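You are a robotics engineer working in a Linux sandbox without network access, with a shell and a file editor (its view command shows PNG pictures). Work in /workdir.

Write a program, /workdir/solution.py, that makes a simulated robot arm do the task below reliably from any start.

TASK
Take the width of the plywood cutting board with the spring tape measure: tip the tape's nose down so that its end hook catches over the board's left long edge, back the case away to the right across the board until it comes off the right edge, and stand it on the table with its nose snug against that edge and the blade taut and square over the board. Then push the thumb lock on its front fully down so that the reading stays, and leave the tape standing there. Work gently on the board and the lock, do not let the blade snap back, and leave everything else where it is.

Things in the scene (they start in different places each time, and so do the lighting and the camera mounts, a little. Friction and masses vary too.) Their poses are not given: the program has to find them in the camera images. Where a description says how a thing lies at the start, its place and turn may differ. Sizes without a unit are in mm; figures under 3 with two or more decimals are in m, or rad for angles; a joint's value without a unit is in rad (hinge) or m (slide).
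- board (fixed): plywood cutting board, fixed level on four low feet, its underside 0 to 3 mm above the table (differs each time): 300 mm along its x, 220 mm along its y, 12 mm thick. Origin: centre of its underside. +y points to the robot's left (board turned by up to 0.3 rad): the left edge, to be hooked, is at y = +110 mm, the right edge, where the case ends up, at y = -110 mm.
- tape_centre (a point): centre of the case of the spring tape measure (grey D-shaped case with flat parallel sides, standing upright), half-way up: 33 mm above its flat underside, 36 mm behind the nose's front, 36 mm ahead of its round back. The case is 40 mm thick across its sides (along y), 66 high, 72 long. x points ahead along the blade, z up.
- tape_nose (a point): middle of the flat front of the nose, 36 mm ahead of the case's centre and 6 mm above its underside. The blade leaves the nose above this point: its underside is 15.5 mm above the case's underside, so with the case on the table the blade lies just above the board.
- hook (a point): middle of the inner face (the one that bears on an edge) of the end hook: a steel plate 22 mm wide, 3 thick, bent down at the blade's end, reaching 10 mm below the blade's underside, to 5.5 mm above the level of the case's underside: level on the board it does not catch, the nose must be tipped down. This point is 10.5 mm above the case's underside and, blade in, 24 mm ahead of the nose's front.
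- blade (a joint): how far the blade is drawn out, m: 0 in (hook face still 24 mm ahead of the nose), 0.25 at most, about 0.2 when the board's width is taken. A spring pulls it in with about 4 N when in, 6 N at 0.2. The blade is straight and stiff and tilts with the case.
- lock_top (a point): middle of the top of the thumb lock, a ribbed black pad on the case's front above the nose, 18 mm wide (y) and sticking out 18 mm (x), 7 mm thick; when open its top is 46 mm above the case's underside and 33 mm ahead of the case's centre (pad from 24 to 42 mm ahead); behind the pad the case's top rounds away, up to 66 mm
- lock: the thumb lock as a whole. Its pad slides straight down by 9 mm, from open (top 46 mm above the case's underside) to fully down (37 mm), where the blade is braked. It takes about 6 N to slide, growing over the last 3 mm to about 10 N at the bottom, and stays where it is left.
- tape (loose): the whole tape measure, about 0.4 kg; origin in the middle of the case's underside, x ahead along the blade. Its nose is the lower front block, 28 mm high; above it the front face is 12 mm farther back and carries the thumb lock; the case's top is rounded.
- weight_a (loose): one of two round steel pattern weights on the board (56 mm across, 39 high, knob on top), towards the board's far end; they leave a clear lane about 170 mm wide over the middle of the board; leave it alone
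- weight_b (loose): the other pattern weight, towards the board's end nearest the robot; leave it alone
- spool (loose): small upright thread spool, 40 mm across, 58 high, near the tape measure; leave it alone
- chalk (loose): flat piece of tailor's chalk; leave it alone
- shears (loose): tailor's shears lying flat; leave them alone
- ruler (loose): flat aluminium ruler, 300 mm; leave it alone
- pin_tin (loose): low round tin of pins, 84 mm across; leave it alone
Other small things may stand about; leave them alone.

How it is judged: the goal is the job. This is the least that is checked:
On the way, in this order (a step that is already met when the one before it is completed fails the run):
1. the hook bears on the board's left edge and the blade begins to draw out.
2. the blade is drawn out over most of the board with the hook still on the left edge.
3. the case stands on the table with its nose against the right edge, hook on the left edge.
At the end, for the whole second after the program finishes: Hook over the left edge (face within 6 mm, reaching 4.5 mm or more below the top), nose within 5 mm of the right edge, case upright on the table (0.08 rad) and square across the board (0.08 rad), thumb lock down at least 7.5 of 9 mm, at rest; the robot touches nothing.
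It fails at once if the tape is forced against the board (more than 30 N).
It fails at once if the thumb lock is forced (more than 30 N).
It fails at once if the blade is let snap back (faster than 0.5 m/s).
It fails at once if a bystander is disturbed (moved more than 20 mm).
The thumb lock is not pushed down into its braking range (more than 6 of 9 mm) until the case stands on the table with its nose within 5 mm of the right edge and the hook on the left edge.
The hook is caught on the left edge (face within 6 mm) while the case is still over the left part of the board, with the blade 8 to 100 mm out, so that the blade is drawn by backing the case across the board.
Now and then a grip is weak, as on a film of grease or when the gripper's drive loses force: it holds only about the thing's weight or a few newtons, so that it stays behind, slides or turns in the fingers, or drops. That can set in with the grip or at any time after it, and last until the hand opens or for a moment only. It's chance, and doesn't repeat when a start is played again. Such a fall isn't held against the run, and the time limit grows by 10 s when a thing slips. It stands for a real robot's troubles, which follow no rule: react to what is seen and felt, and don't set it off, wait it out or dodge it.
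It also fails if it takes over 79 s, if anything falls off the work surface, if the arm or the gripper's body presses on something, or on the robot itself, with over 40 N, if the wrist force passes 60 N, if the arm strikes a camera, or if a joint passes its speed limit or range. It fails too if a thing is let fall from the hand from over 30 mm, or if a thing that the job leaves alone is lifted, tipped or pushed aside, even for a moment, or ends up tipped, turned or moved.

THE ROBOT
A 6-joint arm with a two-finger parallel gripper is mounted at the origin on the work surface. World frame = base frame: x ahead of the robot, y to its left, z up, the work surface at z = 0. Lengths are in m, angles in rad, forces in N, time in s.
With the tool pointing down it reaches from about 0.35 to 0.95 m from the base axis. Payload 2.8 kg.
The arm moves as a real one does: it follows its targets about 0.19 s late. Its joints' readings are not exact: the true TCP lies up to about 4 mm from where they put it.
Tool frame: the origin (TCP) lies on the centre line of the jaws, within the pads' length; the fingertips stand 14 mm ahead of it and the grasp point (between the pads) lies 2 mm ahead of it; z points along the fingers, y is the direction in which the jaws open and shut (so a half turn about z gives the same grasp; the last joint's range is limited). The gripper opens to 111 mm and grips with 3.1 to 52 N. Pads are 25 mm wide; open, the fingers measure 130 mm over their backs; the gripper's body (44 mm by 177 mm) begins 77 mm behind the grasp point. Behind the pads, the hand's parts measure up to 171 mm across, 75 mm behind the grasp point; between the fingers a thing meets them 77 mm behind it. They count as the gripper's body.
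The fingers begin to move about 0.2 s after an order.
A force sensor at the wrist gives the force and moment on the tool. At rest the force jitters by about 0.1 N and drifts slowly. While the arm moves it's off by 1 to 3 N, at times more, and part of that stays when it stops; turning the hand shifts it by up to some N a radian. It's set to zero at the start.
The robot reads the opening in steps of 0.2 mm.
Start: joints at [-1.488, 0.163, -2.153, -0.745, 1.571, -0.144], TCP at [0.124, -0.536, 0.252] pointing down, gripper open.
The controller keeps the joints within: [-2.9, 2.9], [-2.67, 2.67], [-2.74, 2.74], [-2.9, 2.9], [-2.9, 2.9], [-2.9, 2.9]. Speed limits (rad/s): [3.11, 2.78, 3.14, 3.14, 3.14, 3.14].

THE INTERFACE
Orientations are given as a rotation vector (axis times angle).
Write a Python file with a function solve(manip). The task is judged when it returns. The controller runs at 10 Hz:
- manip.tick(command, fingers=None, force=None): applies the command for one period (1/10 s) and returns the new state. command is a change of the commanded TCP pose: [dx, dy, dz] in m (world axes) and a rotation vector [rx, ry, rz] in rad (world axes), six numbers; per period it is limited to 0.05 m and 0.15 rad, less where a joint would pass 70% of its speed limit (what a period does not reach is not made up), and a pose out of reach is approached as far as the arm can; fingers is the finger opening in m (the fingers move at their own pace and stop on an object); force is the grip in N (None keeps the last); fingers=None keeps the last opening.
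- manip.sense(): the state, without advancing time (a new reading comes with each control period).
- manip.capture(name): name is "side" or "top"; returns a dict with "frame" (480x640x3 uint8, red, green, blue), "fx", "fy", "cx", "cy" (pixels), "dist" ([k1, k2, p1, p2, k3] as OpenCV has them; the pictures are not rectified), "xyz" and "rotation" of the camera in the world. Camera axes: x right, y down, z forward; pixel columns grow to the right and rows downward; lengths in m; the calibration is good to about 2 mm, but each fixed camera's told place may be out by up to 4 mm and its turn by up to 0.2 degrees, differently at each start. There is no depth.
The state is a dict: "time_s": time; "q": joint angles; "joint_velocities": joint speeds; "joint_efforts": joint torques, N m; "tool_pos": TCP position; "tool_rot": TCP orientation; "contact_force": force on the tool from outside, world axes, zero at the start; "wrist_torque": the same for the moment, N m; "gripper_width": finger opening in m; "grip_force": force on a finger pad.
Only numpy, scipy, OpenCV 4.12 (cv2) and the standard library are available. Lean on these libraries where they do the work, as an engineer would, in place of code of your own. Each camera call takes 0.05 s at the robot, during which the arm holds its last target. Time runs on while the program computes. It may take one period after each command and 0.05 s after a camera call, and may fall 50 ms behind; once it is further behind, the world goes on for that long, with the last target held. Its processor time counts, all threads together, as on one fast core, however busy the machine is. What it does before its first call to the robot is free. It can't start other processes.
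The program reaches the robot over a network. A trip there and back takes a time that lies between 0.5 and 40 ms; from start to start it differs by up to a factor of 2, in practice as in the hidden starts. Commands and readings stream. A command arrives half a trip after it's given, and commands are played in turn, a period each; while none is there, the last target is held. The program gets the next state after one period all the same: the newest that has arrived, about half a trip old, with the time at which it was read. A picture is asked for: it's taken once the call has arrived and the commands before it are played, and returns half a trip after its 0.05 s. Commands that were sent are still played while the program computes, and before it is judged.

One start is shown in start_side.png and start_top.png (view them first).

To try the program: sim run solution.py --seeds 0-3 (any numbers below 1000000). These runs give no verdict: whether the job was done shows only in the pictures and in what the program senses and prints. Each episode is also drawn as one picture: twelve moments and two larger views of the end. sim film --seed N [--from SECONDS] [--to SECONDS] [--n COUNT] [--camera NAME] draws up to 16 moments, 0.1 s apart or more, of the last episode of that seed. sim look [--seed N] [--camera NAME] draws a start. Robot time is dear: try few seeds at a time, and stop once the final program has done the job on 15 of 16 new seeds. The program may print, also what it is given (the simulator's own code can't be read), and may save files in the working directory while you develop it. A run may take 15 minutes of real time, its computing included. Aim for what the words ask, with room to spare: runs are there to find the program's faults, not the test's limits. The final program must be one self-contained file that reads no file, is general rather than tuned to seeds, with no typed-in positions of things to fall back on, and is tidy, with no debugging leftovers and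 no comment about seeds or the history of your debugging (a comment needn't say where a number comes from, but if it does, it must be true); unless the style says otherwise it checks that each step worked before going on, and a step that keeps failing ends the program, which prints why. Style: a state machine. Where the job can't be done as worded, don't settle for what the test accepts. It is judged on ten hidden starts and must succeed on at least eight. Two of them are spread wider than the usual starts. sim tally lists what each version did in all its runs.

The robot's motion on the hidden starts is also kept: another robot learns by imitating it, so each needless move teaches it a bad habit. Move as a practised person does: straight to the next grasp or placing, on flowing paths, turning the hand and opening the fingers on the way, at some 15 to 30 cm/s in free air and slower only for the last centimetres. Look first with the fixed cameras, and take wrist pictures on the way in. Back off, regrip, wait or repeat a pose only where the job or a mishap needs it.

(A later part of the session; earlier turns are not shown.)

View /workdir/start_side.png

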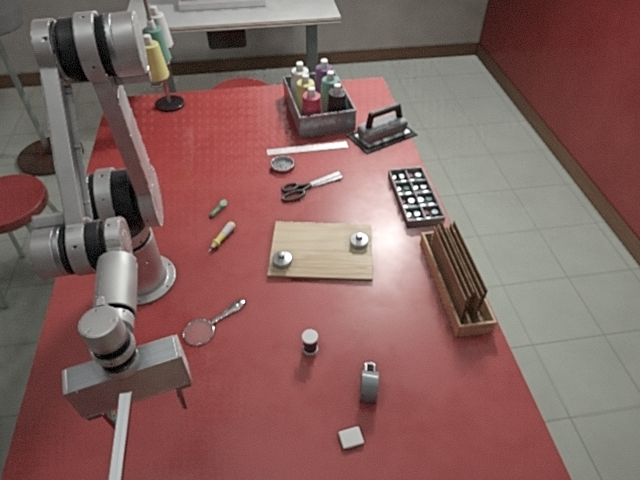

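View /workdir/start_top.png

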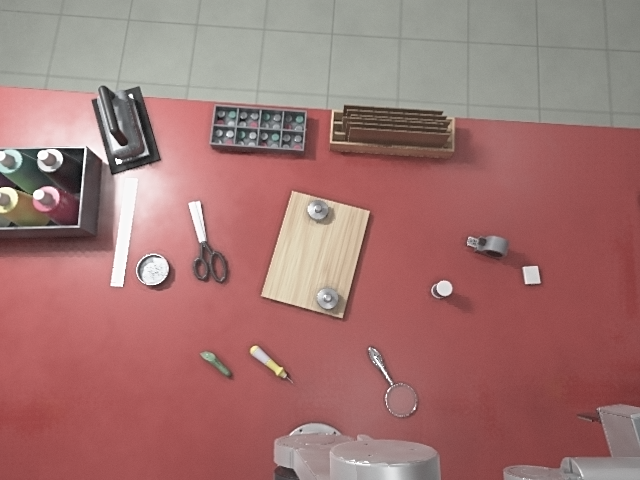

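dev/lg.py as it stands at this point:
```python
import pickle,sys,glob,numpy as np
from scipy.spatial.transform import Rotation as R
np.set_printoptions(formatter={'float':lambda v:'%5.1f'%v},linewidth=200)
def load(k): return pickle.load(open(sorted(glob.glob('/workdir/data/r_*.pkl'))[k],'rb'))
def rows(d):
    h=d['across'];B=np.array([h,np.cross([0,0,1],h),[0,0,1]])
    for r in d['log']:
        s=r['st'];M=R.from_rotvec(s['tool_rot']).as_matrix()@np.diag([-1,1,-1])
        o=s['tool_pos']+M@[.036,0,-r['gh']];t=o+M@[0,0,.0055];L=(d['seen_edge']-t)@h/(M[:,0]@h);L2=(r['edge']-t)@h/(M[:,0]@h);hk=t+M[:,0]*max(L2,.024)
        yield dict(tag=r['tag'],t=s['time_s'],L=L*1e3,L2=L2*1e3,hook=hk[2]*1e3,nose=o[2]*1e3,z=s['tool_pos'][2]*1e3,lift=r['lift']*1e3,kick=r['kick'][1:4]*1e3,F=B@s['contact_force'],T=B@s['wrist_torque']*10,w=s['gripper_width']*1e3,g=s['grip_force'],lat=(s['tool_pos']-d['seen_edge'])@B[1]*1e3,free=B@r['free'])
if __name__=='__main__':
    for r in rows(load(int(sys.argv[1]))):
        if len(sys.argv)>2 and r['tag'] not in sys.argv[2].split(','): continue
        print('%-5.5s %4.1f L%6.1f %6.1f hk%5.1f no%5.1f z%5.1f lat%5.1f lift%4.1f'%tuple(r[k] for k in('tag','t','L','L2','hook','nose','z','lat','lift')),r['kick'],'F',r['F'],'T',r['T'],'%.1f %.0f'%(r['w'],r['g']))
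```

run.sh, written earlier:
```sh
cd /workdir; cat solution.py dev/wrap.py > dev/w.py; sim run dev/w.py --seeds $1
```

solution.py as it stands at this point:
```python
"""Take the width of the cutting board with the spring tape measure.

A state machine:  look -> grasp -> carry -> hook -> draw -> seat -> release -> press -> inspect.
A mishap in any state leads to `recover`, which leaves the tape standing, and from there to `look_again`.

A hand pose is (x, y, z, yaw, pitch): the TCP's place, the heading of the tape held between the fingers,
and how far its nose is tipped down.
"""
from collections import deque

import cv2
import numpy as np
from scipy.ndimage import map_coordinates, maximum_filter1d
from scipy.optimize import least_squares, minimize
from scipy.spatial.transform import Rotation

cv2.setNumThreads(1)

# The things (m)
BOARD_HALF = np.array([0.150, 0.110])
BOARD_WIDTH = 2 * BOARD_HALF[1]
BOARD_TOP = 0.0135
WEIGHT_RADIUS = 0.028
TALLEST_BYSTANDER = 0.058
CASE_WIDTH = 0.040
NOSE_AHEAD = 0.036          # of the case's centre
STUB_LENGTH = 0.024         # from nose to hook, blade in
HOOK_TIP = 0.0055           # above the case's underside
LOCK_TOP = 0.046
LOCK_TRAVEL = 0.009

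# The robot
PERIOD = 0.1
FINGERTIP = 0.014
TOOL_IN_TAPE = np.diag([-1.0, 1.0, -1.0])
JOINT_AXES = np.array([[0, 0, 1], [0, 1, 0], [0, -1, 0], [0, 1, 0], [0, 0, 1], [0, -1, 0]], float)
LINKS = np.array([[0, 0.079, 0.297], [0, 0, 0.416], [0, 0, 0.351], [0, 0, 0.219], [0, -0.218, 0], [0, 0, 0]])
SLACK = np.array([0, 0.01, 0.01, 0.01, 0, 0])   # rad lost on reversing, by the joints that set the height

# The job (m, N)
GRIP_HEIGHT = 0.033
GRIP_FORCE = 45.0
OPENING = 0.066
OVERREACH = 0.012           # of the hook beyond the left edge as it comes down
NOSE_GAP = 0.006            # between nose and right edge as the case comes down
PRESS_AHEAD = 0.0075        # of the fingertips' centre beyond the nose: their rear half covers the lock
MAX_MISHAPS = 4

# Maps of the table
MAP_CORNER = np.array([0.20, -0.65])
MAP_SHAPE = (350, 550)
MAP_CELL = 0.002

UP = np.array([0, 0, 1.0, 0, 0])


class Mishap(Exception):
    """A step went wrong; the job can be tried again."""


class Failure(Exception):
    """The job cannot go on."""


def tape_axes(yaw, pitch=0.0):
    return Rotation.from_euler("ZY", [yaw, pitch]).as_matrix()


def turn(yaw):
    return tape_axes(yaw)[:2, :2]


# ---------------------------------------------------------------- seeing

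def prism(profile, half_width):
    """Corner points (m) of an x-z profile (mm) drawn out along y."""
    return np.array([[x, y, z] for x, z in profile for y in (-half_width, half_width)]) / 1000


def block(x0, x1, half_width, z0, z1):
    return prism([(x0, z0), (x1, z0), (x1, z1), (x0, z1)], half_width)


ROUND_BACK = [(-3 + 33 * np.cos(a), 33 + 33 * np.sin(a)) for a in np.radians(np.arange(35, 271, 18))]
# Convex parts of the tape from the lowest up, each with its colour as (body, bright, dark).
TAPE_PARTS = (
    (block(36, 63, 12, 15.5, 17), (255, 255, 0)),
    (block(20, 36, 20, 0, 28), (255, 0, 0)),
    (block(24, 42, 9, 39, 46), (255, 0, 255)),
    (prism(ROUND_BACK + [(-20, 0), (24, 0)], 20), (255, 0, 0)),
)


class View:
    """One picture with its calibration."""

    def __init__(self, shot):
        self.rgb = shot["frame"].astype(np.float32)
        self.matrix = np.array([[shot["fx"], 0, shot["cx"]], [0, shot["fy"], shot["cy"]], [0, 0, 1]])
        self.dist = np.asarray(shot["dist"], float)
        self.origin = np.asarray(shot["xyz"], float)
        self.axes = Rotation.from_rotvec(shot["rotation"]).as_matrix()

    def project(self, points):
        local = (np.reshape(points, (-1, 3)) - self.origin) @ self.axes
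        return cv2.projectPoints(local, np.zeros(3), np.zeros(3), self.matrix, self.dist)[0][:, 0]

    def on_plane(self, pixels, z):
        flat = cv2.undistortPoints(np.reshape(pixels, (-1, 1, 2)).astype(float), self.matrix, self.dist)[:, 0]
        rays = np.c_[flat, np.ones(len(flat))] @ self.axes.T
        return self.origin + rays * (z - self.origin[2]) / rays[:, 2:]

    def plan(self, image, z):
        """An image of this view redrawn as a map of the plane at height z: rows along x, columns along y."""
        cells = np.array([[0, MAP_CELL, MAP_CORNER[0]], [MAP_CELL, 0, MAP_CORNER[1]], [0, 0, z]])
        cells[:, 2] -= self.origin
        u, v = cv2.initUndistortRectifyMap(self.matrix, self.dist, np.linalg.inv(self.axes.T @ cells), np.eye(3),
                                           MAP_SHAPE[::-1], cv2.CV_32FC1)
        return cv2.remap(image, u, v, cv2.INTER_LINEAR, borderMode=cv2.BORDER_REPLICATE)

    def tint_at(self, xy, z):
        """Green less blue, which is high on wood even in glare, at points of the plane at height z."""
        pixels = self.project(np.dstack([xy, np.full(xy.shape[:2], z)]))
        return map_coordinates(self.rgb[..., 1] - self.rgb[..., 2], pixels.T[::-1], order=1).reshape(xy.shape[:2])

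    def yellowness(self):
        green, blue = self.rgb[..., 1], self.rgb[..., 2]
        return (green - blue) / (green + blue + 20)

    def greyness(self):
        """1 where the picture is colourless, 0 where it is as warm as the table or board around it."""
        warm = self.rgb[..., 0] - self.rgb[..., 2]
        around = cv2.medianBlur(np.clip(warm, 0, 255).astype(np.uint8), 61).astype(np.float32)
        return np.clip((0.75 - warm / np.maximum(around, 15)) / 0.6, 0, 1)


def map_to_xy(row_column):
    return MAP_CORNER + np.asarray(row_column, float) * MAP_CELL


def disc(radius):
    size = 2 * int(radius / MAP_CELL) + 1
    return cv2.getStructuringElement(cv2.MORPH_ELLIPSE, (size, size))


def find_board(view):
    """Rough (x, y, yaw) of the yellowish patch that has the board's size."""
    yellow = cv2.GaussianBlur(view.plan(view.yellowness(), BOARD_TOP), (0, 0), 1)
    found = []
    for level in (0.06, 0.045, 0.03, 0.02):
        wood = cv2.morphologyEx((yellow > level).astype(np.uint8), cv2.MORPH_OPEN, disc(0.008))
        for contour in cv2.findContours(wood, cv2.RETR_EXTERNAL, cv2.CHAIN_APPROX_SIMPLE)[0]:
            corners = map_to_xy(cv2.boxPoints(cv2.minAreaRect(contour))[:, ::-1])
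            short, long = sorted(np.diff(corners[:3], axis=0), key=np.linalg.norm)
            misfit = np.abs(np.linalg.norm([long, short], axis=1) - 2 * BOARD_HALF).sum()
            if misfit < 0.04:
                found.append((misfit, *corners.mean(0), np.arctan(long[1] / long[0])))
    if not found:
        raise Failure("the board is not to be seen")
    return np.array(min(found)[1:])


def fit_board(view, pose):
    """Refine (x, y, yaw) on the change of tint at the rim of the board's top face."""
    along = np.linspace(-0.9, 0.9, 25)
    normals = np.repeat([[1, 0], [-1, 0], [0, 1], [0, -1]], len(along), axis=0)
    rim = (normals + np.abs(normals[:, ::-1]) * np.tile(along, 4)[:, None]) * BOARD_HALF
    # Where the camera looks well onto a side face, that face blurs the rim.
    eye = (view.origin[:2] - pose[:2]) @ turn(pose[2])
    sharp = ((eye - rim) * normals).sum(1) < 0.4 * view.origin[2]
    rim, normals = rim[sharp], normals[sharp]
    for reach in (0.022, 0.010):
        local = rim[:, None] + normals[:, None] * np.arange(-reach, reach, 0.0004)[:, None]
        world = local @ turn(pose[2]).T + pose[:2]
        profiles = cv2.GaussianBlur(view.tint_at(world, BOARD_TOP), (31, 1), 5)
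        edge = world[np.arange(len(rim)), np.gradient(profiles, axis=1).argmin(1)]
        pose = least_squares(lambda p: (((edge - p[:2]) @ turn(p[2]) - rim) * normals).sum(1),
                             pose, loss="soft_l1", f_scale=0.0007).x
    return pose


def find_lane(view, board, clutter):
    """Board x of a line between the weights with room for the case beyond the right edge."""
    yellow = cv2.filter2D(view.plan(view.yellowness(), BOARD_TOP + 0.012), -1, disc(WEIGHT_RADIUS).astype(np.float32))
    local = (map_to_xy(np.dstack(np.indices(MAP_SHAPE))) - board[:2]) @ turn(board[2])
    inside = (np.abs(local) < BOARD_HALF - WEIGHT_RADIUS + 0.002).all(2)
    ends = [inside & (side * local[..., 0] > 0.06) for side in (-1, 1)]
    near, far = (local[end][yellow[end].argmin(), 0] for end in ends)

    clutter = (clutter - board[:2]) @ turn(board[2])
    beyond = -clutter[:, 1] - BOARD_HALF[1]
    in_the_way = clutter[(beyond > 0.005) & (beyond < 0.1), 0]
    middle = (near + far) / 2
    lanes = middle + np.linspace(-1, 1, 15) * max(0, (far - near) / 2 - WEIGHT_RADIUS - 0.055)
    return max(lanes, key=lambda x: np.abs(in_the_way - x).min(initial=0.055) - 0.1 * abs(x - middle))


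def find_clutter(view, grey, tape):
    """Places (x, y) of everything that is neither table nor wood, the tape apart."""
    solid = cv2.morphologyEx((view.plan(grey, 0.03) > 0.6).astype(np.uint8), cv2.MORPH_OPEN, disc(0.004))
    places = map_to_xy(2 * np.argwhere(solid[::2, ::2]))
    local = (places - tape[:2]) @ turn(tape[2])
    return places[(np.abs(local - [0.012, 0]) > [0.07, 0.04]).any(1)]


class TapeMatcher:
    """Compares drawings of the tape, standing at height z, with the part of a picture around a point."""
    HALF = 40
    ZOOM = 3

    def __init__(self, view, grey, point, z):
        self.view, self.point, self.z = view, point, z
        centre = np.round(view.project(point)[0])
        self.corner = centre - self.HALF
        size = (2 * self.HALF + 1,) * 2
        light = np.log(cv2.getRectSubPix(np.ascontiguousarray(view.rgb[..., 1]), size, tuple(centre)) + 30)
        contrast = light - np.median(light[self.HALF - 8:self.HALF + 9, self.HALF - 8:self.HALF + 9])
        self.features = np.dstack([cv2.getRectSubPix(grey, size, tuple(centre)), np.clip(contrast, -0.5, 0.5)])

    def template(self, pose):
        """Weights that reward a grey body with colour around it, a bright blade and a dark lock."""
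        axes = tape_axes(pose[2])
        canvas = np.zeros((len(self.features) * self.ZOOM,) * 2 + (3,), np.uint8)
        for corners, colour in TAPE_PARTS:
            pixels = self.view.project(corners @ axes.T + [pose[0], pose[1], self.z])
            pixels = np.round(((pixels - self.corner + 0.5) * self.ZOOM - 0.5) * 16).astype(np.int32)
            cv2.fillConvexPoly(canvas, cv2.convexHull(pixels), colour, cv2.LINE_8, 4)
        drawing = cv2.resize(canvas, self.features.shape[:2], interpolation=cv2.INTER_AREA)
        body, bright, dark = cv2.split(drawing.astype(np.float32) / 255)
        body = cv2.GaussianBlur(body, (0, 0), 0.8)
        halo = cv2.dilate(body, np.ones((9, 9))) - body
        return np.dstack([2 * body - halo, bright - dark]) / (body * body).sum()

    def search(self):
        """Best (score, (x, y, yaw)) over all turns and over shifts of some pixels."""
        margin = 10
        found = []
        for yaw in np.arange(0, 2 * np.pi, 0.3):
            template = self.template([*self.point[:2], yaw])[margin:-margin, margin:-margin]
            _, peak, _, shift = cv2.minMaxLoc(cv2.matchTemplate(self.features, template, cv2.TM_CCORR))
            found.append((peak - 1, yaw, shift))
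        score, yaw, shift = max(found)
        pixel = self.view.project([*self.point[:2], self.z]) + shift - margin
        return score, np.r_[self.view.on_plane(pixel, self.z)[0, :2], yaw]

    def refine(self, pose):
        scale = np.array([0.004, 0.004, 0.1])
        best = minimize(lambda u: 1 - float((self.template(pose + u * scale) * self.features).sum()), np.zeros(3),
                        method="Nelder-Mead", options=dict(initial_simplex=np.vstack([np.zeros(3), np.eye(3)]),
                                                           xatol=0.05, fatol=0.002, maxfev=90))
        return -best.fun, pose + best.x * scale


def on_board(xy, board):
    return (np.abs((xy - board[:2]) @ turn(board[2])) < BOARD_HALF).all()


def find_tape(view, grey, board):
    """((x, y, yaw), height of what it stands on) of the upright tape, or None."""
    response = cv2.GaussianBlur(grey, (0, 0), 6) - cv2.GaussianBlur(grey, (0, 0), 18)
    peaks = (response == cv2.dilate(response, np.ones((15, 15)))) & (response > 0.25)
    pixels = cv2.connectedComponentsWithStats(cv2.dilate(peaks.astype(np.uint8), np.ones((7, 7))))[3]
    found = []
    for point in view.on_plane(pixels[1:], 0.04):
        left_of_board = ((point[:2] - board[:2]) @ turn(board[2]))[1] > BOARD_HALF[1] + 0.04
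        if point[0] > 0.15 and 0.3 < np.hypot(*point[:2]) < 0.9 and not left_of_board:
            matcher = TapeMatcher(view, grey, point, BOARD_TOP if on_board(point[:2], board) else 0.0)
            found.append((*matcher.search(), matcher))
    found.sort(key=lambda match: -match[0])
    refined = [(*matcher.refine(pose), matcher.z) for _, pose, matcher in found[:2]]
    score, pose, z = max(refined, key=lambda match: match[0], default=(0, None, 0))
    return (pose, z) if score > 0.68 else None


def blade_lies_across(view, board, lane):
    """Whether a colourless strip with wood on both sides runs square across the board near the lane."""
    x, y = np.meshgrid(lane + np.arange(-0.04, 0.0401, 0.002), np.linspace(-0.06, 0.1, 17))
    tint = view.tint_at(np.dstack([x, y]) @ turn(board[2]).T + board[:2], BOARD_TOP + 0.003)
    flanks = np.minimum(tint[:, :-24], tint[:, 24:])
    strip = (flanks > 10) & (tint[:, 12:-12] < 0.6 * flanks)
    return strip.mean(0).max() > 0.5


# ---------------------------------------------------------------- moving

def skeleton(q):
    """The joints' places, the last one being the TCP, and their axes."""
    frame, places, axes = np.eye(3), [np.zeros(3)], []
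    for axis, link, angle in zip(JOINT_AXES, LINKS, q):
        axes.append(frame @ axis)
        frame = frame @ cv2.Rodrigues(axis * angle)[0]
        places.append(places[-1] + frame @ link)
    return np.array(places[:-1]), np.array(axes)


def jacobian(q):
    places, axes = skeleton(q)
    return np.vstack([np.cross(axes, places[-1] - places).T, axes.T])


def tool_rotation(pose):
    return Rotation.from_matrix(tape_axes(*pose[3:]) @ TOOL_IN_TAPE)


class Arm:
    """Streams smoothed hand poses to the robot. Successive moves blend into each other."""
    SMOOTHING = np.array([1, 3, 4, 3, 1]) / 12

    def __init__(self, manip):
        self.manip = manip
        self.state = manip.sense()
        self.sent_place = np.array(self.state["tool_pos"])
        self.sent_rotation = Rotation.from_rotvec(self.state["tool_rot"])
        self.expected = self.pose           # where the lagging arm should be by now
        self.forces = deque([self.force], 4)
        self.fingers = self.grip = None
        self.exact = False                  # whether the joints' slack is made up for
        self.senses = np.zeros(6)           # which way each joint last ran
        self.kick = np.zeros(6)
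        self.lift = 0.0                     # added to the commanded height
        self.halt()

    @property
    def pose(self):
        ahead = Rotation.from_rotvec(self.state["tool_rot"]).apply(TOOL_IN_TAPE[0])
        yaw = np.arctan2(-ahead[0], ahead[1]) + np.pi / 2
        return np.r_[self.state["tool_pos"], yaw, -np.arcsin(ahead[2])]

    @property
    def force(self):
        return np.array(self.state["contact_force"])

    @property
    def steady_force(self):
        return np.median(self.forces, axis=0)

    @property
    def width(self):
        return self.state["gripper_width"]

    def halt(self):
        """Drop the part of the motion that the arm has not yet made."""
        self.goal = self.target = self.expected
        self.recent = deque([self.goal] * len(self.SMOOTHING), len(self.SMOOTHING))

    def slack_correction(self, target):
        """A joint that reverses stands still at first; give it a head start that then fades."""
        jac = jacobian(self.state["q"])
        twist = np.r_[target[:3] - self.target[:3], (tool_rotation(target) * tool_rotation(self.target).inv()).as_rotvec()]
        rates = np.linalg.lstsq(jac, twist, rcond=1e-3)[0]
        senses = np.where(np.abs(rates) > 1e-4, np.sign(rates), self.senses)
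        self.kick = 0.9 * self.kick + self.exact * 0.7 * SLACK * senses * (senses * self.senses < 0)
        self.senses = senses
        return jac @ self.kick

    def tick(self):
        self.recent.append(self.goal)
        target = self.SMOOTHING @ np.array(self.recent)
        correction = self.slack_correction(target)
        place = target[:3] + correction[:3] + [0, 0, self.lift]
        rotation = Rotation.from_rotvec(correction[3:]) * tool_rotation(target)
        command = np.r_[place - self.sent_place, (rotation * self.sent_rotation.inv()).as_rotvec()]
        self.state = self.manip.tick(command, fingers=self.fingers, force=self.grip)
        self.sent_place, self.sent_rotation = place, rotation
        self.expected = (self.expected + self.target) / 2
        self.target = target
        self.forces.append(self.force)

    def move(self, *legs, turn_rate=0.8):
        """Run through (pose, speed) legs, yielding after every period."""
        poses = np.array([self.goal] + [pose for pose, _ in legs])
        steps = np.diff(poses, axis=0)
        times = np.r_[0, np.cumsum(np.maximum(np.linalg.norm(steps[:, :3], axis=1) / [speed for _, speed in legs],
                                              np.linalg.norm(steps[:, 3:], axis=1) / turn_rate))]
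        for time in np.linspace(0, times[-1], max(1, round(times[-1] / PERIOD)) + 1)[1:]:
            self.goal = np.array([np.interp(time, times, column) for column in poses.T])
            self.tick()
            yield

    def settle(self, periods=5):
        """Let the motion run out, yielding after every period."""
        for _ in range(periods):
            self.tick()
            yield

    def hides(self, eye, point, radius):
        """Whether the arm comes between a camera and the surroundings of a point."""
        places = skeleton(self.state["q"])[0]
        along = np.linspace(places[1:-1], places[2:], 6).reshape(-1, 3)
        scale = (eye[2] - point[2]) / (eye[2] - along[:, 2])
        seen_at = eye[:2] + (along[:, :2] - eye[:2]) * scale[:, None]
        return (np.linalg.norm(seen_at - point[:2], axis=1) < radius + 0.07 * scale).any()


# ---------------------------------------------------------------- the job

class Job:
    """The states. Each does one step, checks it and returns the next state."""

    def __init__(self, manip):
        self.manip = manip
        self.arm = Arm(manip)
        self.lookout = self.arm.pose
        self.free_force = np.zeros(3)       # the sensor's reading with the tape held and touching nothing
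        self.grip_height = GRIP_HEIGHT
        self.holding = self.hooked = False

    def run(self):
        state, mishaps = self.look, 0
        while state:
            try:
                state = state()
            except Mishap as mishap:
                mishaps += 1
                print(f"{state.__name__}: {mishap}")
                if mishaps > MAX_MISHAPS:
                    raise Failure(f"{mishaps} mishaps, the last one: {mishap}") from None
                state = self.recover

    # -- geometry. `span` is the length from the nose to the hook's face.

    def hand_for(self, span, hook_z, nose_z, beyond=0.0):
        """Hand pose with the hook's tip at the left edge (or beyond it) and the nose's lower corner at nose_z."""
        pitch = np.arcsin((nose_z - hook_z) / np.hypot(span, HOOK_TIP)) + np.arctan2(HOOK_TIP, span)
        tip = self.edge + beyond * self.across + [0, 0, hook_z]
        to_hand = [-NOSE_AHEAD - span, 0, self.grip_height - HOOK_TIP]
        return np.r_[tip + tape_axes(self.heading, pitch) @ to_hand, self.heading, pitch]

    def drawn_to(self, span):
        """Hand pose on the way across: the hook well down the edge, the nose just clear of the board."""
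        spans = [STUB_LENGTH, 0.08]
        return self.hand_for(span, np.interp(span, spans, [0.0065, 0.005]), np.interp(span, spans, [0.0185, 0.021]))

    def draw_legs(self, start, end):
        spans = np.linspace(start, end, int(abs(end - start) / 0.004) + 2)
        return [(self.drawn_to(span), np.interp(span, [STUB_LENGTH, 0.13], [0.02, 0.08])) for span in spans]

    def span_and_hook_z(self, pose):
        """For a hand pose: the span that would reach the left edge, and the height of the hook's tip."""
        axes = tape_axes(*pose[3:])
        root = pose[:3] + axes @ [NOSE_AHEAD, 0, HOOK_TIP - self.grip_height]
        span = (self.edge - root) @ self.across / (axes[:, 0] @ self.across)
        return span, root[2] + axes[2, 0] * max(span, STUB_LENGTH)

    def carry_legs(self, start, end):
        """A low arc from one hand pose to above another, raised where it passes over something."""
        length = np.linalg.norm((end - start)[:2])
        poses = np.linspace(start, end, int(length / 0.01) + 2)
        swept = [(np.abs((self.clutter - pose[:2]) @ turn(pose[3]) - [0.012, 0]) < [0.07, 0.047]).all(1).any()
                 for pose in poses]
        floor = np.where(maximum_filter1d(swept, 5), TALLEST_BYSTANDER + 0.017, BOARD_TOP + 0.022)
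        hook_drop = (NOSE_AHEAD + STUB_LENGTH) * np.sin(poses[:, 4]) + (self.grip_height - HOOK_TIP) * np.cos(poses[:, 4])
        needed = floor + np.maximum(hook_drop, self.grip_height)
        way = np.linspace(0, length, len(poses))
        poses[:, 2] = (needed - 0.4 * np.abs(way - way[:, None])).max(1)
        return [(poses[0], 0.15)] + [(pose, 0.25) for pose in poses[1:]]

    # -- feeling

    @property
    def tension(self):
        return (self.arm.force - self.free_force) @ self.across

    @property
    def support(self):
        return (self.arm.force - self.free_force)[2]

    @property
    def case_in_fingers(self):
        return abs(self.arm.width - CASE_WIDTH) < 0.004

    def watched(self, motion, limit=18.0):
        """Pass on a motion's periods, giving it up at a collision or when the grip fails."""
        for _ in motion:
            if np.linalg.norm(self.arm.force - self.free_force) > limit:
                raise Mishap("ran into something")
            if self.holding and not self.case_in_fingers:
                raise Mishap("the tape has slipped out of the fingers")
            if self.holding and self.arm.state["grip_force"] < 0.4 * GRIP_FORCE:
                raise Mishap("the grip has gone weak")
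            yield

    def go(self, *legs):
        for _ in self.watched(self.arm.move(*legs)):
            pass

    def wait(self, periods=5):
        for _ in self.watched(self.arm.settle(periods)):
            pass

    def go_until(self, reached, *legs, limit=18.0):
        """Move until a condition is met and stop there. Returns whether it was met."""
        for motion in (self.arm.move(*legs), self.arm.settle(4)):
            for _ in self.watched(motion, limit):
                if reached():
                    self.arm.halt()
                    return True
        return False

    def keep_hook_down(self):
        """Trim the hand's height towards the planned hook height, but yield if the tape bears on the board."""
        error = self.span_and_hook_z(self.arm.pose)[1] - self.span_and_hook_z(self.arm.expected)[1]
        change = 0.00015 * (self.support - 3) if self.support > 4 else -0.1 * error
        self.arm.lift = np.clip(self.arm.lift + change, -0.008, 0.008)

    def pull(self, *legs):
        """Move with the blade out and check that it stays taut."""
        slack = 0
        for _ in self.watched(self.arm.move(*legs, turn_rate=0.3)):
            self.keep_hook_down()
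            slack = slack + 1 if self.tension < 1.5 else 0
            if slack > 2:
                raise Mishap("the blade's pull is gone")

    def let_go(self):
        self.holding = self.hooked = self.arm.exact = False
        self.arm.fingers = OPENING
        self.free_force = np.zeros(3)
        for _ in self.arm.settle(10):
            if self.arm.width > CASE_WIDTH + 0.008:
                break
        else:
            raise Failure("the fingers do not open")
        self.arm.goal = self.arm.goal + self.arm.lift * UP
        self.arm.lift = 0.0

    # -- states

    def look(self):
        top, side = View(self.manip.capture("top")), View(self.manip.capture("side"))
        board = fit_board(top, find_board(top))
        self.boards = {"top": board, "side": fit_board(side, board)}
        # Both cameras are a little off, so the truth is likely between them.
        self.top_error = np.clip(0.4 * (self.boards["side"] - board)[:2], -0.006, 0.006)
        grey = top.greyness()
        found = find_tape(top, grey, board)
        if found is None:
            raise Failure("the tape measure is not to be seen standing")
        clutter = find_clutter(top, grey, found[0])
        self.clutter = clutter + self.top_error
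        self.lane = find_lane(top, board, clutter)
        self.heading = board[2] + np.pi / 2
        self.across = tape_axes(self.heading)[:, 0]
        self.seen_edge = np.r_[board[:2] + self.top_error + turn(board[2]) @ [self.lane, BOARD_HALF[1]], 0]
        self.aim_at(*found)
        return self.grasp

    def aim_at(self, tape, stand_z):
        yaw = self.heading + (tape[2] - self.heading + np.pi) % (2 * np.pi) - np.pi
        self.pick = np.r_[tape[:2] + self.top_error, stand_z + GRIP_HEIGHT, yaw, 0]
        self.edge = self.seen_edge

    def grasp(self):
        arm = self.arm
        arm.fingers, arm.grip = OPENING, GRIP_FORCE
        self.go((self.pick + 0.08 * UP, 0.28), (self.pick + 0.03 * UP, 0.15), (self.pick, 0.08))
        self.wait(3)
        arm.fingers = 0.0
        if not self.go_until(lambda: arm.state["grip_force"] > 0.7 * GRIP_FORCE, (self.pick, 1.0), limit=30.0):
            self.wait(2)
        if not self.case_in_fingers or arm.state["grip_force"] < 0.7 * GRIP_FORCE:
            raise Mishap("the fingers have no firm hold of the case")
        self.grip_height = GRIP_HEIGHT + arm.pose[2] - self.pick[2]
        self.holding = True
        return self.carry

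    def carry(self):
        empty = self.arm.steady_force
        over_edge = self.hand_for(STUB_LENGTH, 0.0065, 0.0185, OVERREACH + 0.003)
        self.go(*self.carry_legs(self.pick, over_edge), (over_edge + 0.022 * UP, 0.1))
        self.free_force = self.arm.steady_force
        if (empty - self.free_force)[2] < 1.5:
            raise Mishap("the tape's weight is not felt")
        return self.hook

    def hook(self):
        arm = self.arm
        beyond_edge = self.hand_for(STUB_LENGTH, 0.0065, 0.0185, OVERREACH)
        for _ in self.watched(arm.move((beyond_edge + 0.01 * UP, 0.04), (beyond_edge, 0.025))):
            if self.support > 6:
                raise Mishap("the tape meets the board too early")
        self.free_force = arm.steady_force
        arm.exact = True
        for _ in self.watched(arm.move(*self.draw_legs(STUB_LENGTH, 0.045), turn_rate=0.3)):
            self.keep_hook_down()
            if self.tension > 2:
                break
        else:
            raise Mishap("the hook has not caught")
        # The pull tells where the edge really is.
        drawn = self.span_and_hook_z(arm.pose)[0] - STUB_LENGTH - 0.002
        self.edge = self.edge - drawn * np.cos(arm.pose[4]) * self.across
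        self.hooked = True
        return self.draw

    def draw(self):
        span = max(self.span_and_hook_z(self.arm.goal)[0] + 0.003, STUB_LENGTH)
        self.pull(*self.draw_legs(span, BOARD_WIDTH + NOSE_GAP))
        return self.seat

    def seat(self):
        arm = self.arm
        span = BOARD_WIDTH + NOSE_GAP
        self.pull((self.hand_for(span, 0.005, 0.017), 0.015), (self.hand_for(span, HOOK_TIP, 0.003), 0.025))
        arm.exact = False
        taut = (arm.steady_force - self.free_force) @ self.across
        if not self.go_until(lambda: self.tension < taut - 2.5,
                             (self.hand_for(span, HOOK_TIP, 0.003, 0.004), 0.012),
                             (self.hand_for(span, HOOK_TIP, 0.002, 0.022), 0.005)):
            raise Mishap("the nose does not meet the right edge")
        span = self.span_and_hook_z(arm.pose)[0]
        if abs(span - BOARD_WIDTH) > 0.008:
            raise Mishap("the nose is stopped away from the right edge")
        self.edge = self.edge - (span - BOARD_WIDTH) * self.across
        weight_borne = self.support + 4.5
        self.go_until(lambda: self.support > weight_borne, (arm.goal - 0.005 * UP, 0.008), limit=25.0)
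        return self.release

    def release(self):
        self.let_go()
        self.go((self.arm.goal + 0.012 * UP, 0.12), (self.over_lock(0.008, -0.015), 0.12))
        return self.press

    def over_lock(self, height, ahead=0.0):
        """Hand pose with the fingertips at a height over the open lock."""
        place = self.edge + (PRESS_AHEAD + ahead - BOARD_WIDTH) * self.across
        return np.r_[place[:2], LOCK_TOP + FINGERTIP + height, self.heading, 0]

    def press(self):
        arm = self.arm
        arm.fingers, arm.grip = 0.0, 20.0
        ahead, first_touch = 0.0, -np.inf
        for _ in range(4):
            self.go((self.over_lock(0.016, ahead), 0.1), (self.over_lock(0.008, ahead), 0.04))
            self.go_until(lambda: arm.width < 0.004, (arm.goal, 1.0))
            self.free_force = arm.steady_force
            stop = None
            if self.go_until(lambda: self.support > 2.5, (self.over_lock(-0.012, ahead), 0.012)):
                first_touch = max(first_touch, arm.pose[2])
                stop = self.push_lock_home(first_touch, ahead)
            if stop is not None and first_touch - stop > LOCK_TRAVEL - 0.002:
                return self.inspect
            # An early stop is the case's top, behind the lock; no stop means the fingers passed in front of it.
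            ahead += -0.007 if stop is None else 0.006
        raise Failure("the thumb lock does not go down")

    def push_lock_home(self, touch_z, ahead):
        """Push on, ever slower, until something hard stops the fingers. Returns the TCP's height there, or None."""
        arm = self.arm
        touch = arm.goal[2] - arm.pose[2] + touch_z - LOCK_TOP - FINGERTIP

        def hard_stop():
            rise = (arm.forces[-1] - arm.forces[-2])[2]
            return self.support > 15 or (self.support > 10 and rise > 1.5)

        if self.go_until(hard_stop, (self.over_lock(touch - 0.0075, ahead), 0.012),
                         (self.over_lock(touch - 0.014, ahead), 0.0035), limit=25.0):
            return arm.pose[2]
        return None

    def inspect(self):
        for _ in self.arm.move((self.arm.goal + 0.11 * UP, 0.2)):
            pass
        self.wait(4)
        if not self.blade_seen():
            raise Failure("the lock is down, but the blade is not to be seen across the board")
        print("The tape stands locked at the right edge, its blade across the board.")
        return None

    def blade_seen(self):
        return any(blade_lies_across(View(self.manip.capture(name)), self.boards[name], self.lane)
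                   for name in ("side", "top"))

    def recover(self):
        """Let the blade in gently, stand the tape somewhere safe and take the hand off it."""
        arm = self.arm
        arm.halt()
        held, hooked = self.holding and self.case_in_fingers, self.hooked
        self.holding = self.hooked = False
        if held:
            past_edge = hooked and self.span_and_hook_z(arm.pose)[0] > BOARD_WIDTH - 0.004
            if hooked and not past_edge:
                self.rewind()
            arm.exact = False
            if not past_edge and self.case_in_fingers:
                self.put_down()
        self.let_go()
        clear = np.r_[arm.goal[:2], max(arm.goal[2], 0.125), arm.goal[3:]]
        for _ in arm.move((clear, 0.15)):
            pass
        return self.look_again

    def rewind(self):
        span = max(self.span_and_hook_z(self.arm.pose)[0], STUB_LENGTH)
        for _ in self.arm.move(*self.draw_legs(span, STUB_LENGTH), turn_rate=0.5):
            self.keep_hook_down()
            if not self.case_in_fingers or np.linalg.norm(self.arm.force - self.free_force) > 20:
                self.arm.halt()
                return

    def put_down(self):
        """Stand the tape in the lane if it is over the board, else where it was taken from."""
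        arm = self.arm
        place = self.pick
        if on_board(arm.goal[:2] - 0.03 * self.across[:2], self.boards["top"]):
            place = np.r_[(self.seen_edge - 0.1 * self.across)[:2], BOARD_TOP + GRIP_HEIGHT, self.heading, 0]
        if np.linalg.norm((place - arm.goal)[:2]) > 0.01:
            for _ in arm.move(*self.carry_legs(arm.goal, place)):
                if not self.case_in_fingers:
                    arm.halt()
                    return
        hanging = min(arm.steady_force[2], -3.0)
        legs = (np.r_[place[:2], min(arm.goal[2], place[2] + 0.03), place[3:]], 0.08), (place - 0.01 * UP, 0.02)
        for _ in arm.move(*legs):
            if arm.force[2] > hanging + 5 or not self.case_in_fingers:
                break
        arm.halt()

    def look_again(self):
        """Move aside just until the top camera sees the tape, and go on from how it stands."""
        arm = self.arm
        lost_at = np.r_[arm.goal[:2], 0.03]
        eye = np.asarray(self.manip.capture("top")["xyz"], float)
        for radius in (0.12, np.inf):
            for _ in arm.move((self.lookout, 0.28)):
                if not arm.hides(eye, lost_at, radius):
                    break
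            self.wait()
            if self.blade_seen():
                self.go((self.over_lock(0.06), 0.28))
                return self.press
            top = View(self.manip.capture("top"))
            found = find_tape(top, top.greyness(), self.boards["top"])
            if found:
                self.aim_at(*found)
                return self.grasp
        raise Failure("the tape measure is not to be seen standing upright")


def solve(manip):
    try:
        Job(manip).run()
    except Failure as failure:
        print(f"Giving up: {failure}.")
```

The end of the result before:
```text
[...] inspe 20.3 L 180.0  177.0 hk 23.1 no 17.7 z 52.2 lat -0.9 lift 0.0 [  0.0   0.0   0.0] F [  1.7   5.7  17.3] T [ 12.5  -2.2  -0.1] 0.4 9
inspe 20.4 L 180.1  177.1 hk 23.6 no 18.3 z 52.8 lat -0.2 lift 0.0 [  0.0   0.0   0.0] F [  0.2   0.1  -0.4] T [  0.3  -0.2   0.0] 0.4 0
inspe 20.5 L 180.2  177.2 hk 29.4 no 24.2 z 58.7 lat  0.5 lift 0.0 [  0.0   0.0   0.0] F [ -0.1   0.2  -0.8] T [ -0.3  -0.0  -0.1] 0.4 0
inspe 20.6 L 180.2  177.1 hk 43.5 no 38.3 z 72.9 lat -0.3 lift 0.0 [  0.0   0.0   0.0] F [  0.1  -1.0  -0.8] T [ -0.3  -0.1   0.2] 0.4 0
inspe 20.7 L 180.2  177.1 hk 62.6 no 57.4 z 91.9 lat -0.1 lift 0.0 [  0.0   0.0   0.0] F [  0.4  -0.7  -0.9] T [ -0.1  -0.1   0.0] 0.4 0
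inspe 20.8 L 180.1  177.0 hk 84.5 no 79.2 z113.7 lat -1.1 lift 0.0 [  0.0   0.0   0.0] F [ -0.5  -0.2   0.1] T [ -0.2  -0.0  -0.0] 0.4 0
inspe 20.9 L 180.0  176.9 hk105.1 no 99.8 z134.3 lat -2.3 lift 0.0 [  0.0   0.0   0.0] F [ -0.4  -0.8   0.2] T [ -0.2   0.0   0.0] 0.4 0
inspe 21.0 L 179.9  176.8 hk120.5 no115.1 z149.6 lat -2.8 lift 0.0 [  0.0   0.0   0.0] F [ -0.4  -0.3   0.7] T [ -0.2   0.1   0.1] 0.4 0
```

```bash
cd /workdir; python3 - <<'E'
s=open('solution.py').read()
def sub(a,b,new):
    global s
    i=s.index(a);j=s.index(b,i);s=s[:i]+new+s[j:]
def rep(a,b):
    global s
    assert a in s,a
    s=s.replace(a,b)
sub("    def seat(self):","    def inspect(self):",'''    def stand(self):
        span = BOARD_WIDTH + NOSE_GAP
        self.pull((self.hand_for(span, 0.005, 0.017), 0.02), (self.hand_for(span, 0.006, 0.004), 0.025))
        self.arm.exact = False
        if not self.go_until(lambda: self.support > 3.5, (self.hand_for(span, HOOK_TIP, 0.0), 0.01),
                             (self.hand_for(span, HOOK_TIP - 0.006, -0.006), 0.008)):
            raise Mishap("the table is not felt under the case")
        if self.arm.pose[2] > self.grip_height + 0.007:
            raise Mishap("the case is stopped above the table")
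        return self.snug

    def snug(self):
        """Slide the nose up to the edge, holding so lightly that the pads give way before the force grows."""
        arm = self.arm
        arm.grip = SLIDING_FORCE
        self.wait_for(lambda: arm.state["grip_force"] < 3 * SLIDING_FORCE, "the grip does not ease", limit=30.0)
        ahead = np.r_[self.across, 0, 0]
        if not self.go_until(lambda: self.tension < -2.5, (arm.goal + (NOSE_GAP + 0.014) * ahead, 0.015)):
            raise Mishap("the nose is not felt against the right edge")
        excess = self.span_and_hook_z(arm.pose)[0] + 0.001 - BOARD_WIDTH
        if abs(excess) > 0.008:
            raise Mishap("the nose is stopped away from the right edge")
        self.edge = self.edge - excess * self.across
        return self.release

    def release(self):
        self.let_go(CASE_WIDTH + 0.016)
        self.go((self.arm.goal + 0.012 * UP, 0.12), (self.over_lock(0.018), 0.12))
        return self.press

    def press(self):
        arm = self.arm
        arm.fingers, arm.grip = 0.0, GRIP_FORCE / 2
        ahead, touch = 0.0, None
        for _ in range(4):
            self.go((self.over_lock(0.018, ahead), 0.1), (self.over_lock(0.007, ahead), 0.03))
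            touch, stop = self.push_down(touch)
            if stop is not None and touch - stop > LOCK_TRAVEL - 0.002:
                return self.inspect
            # An early stop is the case's top, behind the lock; no stop means the fingers passed in front of it.
            ahead += -0.007 if stop is None else 0.006
            for _ in arm.move((np.r_[arm.goal[:2], self.over_lock(0.018)[2:]], 0.08)):
                pass
            self.wait(3)
        raise Failure("the thumb lock does not go down")

    def push_down(self, touch):
        """Lower the closed fingers, slowly towards the end of the lock's travel, until something hard stops them.

        Returns the TCP's heights at the first touch of any try and at the stop; either may be None.
        """
        arm = self.arm
        idle = arm.steady_force[2]
        floor = self.over_lock(-LOCK_TRAVEL - 0.008)[2]
        felt = None
        while arm.goal[2] > floor:
            near_end = felt is not None and arm.goal[2] < felt - LOCK_TRAVEL + 0.002
            arm.goal = arm.goal - (0.003 if near_end else 0.012) * PERIOD * UP
            arm.tick()
            push, rise = arm.force[2] - idle, arm.force[2] - arm.forces[-2][2]
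            if felt is None and push > 2.5:
                felt = arm.pose[2]
                touch = max(felt, touch or felt)
            if push > 15 or (push > 10 and rise > 1.5):
                arm.halt()
                return touch, arm.pose[2]
        return touch, None

''')
rep("        return self.seat","        return self.stand")
rep("draw -> seat -> release","draw -> stand -> snug -> release")
rep("GRIP_FORCE = 45.0\n","GRIP_FORCE = 45.0\nSLIDING_FORCE = 4.0\n")
rep('''    def carry_legs(''','''    def over_lock(self, height, ahead=0.0):
        """Hand pose with the fingertips at a height over the open lock of the tape at the right edge."""
        place = self.edge + (PRESS_AHEAD + ahead - BOARD_WIDTH) * self.across
        return np.r_[place[:2], LOCK_TOP + FINGERTIP + height, self.heading, 0]

    def carry_legs(''')
rep('["grip_force"] < 0.4 * GRIP_FORCE:','["grip_force"] < 0.4 * self.arm.grip:')
sub("    def go_until(","    def keep_hook_down",'''    def wait_for(self, reached, complaint, limit=18.0):
        if not any(reached() for _ in self.watched(self.arm.settle(12), limit)):
            raise Mishap(complaint)

    def go_until(self, reached, *legs):
        """Move until a condition is met and stop there. Returns whether it was met."""
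        met = any(reached() for _ in self.watched(chain(self.arm.move(*legs), self.arm.settle(4))))
        self.arm.halt()
        return met

''')
rep("from collections import deque\n","from collections import deque\nfrom itertools import chain\n")
rep("def let_go(self):","def let_go(self, opening=OPENING):")
rep("self.arm.fingers = OPENING\n        self.free","self.arm.fingers = opening\n        self.free")
rep("self.arm.width > CASE_WIDTH + 0.008","self.arm.width > CASE_WIDTH + 0.004")
sub("        if not self.go_until(lambda: arm.state[\"grip_force\"] > 0.7","        self.grip_height = GRIP_HEIGHT + arm",'''        self.wait_for(lambda: self.case_in_fingers and arm.state["grip_force"] > 0.7 * GRIP_FORCE,
                      "the fingers get no firm hold of the case", limit=30.0)
''')
rep('''def find_clutter(view, grey, tape):
    """Places (x, y) of everything that is neither table nor wood, the tape apart."""''','''def find_clutter(view, grey, board, tape):
    """Places (x, y) of the colourless things on the board and to its right, the tape apart."""''')
rep('''    local = (places - tape[:2])''','''    places = places[(places - board[:2]) @ turn(board[2])[:, 1] < BOARD_HALF[1]]
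    local = (places - tape[:2])''')
rep("find_clutter(top, grey, found[0])","find_clutter(top, grey, board, found[0])")
open('solution.py','w').write(s)
E
cat > dev/sm.py <<'E'
from lg import *
for k in range(-int(sys.argv[1]),0):
    d=load(k);r=list(rows(d));g=lambda t:[x for x in r if x['tag'] in t]
    try:
        dr=g(('draw',));c=g(('hook',))[-1];al=g(('draw','stand'));sn=g(('snug',));st=g(('stand',))[-1];pr=g(('press',))
        sup=[(x['F']-x['free'])[2] for x in g(('hook','draw'))[6:]]
        tp=[x for x in pr if x['F'][2]-pr[3]['F'][2]>2.5]
        print('catch L%.1f hk%.1f | hook %.1f..%.1f nose>%.1f sup %.1f..%.1f | table z%.1f F%.0f gap L%.1f | snug L%.1f Fx%.1f | lock %.1f->%.1f F%.1f Fxy'%(c['L'],dr[0]['hook'],min(x['hook'] for x in dr+g(('stand',))[:-4]),max(x['hook'] for x in al),min(x['nose'] for x in g(('hook','draw'))),min(sup),max(sup),st['nose'],max((x['F']-x['free'])[2] for x in sn),st['L'],sn[-1]['L'],min(x['F'][0] for x in g(('snug','release'))),tp[0]['z'],pr[-1]['z'],max(x['F'][2] for x in g(('press','inspect')))),pr[-1]['F'][:2],'free',dr[0]['free'])
    except Exception as e: print('?',repr(e))
E
bash dev/run.sh 1-4; python3 dev/sm.py 4
```

```text
seed 1: ran (23.49 s, 0.24 s of it while the program computed)
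  peaks (forces smoothed over 0.04 s; joint_speed as a share of its limit): {'wrist_N': 22.7, 'joint_speed': 0.21}
  printed:
    stand: ran into something
    The tape stands locked at the right edge, its blade across the board.
    board [0.565 0.085 0.27 ] pick [ 0.453 -0.345  0.033  1.544  0.   ] lane 0.003
seed 2: ran (20.42 s, 0.22 s of it while the program computed)
  peaks (forces smoothed over 0.04 s; joint_speed as a share of its limit): {'wrist_N': 14.89, 'joint_speed': 0.3}
  printed:
    The tape stands locked at the right edge, its blade across the board.
    board [ 0.603  0.    -0.246] pick [ 0.532 -0.393  0.033  1.402  0.   ] lane 0.002
seed 3: ran (36.84 s, 0.47 s of it while the program computed)
  peaks (forces smoothed over 0.04 s; joint_speed as a share of its limit): {'wrist_N': 30.9, 'joint_speed': 0.34}
  printed:
    draw: the blade's pull is gone
    The tape stands locked at the right edge, its blade across the board.
    board [0.6   0.093 0.051] pick [0.6   0.106 0.046 1.627 0.   ] lane 0.001
seed 4: ran (20.49 s, 0.39 s of it while the program computed)
  peaks (forces smoothed over 0.04 s; joint_speed as a share of its limit): {'wrist_N': 13.72, 'joint_speed': 0.32}
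  printed:
    The tape stands locked at the right edge, its blade across the board.
    board [ 0.527  0.141 -0.258] pick [ 0.421 -0.325  0.033  1.28   0.   ] lane 0.003
seed 1 drawn, picture: /workdir/pics/film_27_1.png
seed 2 drawn, picture: /workdir/pics/film_27_2.png
seed 3 drawn, picture: /workdir/pics/film_27_3.png
seed 4 drawn, picture: /workdir/pics/film_27_4.png
4 run
catch L25.1 hk8.2 | hook 4.4..8.2 nose>18.6 sup -1.8..2.0 | table z-0.2 F11 gap L225.1 | snug L221.5 Fx-7.3 | lock 61.7->52.7 F13.6 Fxy [  0.5   5.1] free [  0.7  -0.1  -4.5]
catch L29.2 hk8.8 | hook 4.4..8.8 nose>18.8 sup -1.4..2.0 | table z-0.3 F12 gap L228.5 | snug L223.1 Fx-6.8 | lock 61.7->53.2 F14.8 Fxy [  1.3   0.7] free [  0.2   0.0  -4.2]
? ValueError('max() iterable argument is empty')
catch L26.7 hk8.0 | hook 3.0..8.4 nose>18.7 sup -2.4..2.4 | table z-0.8 F12 gap L226.2 | snug L222.2 Fx-7.0 | lock 61.8->53.3 F16.4 Fxy [  2.3   2.2] free [  0.4  -0.1  -4.7]
```

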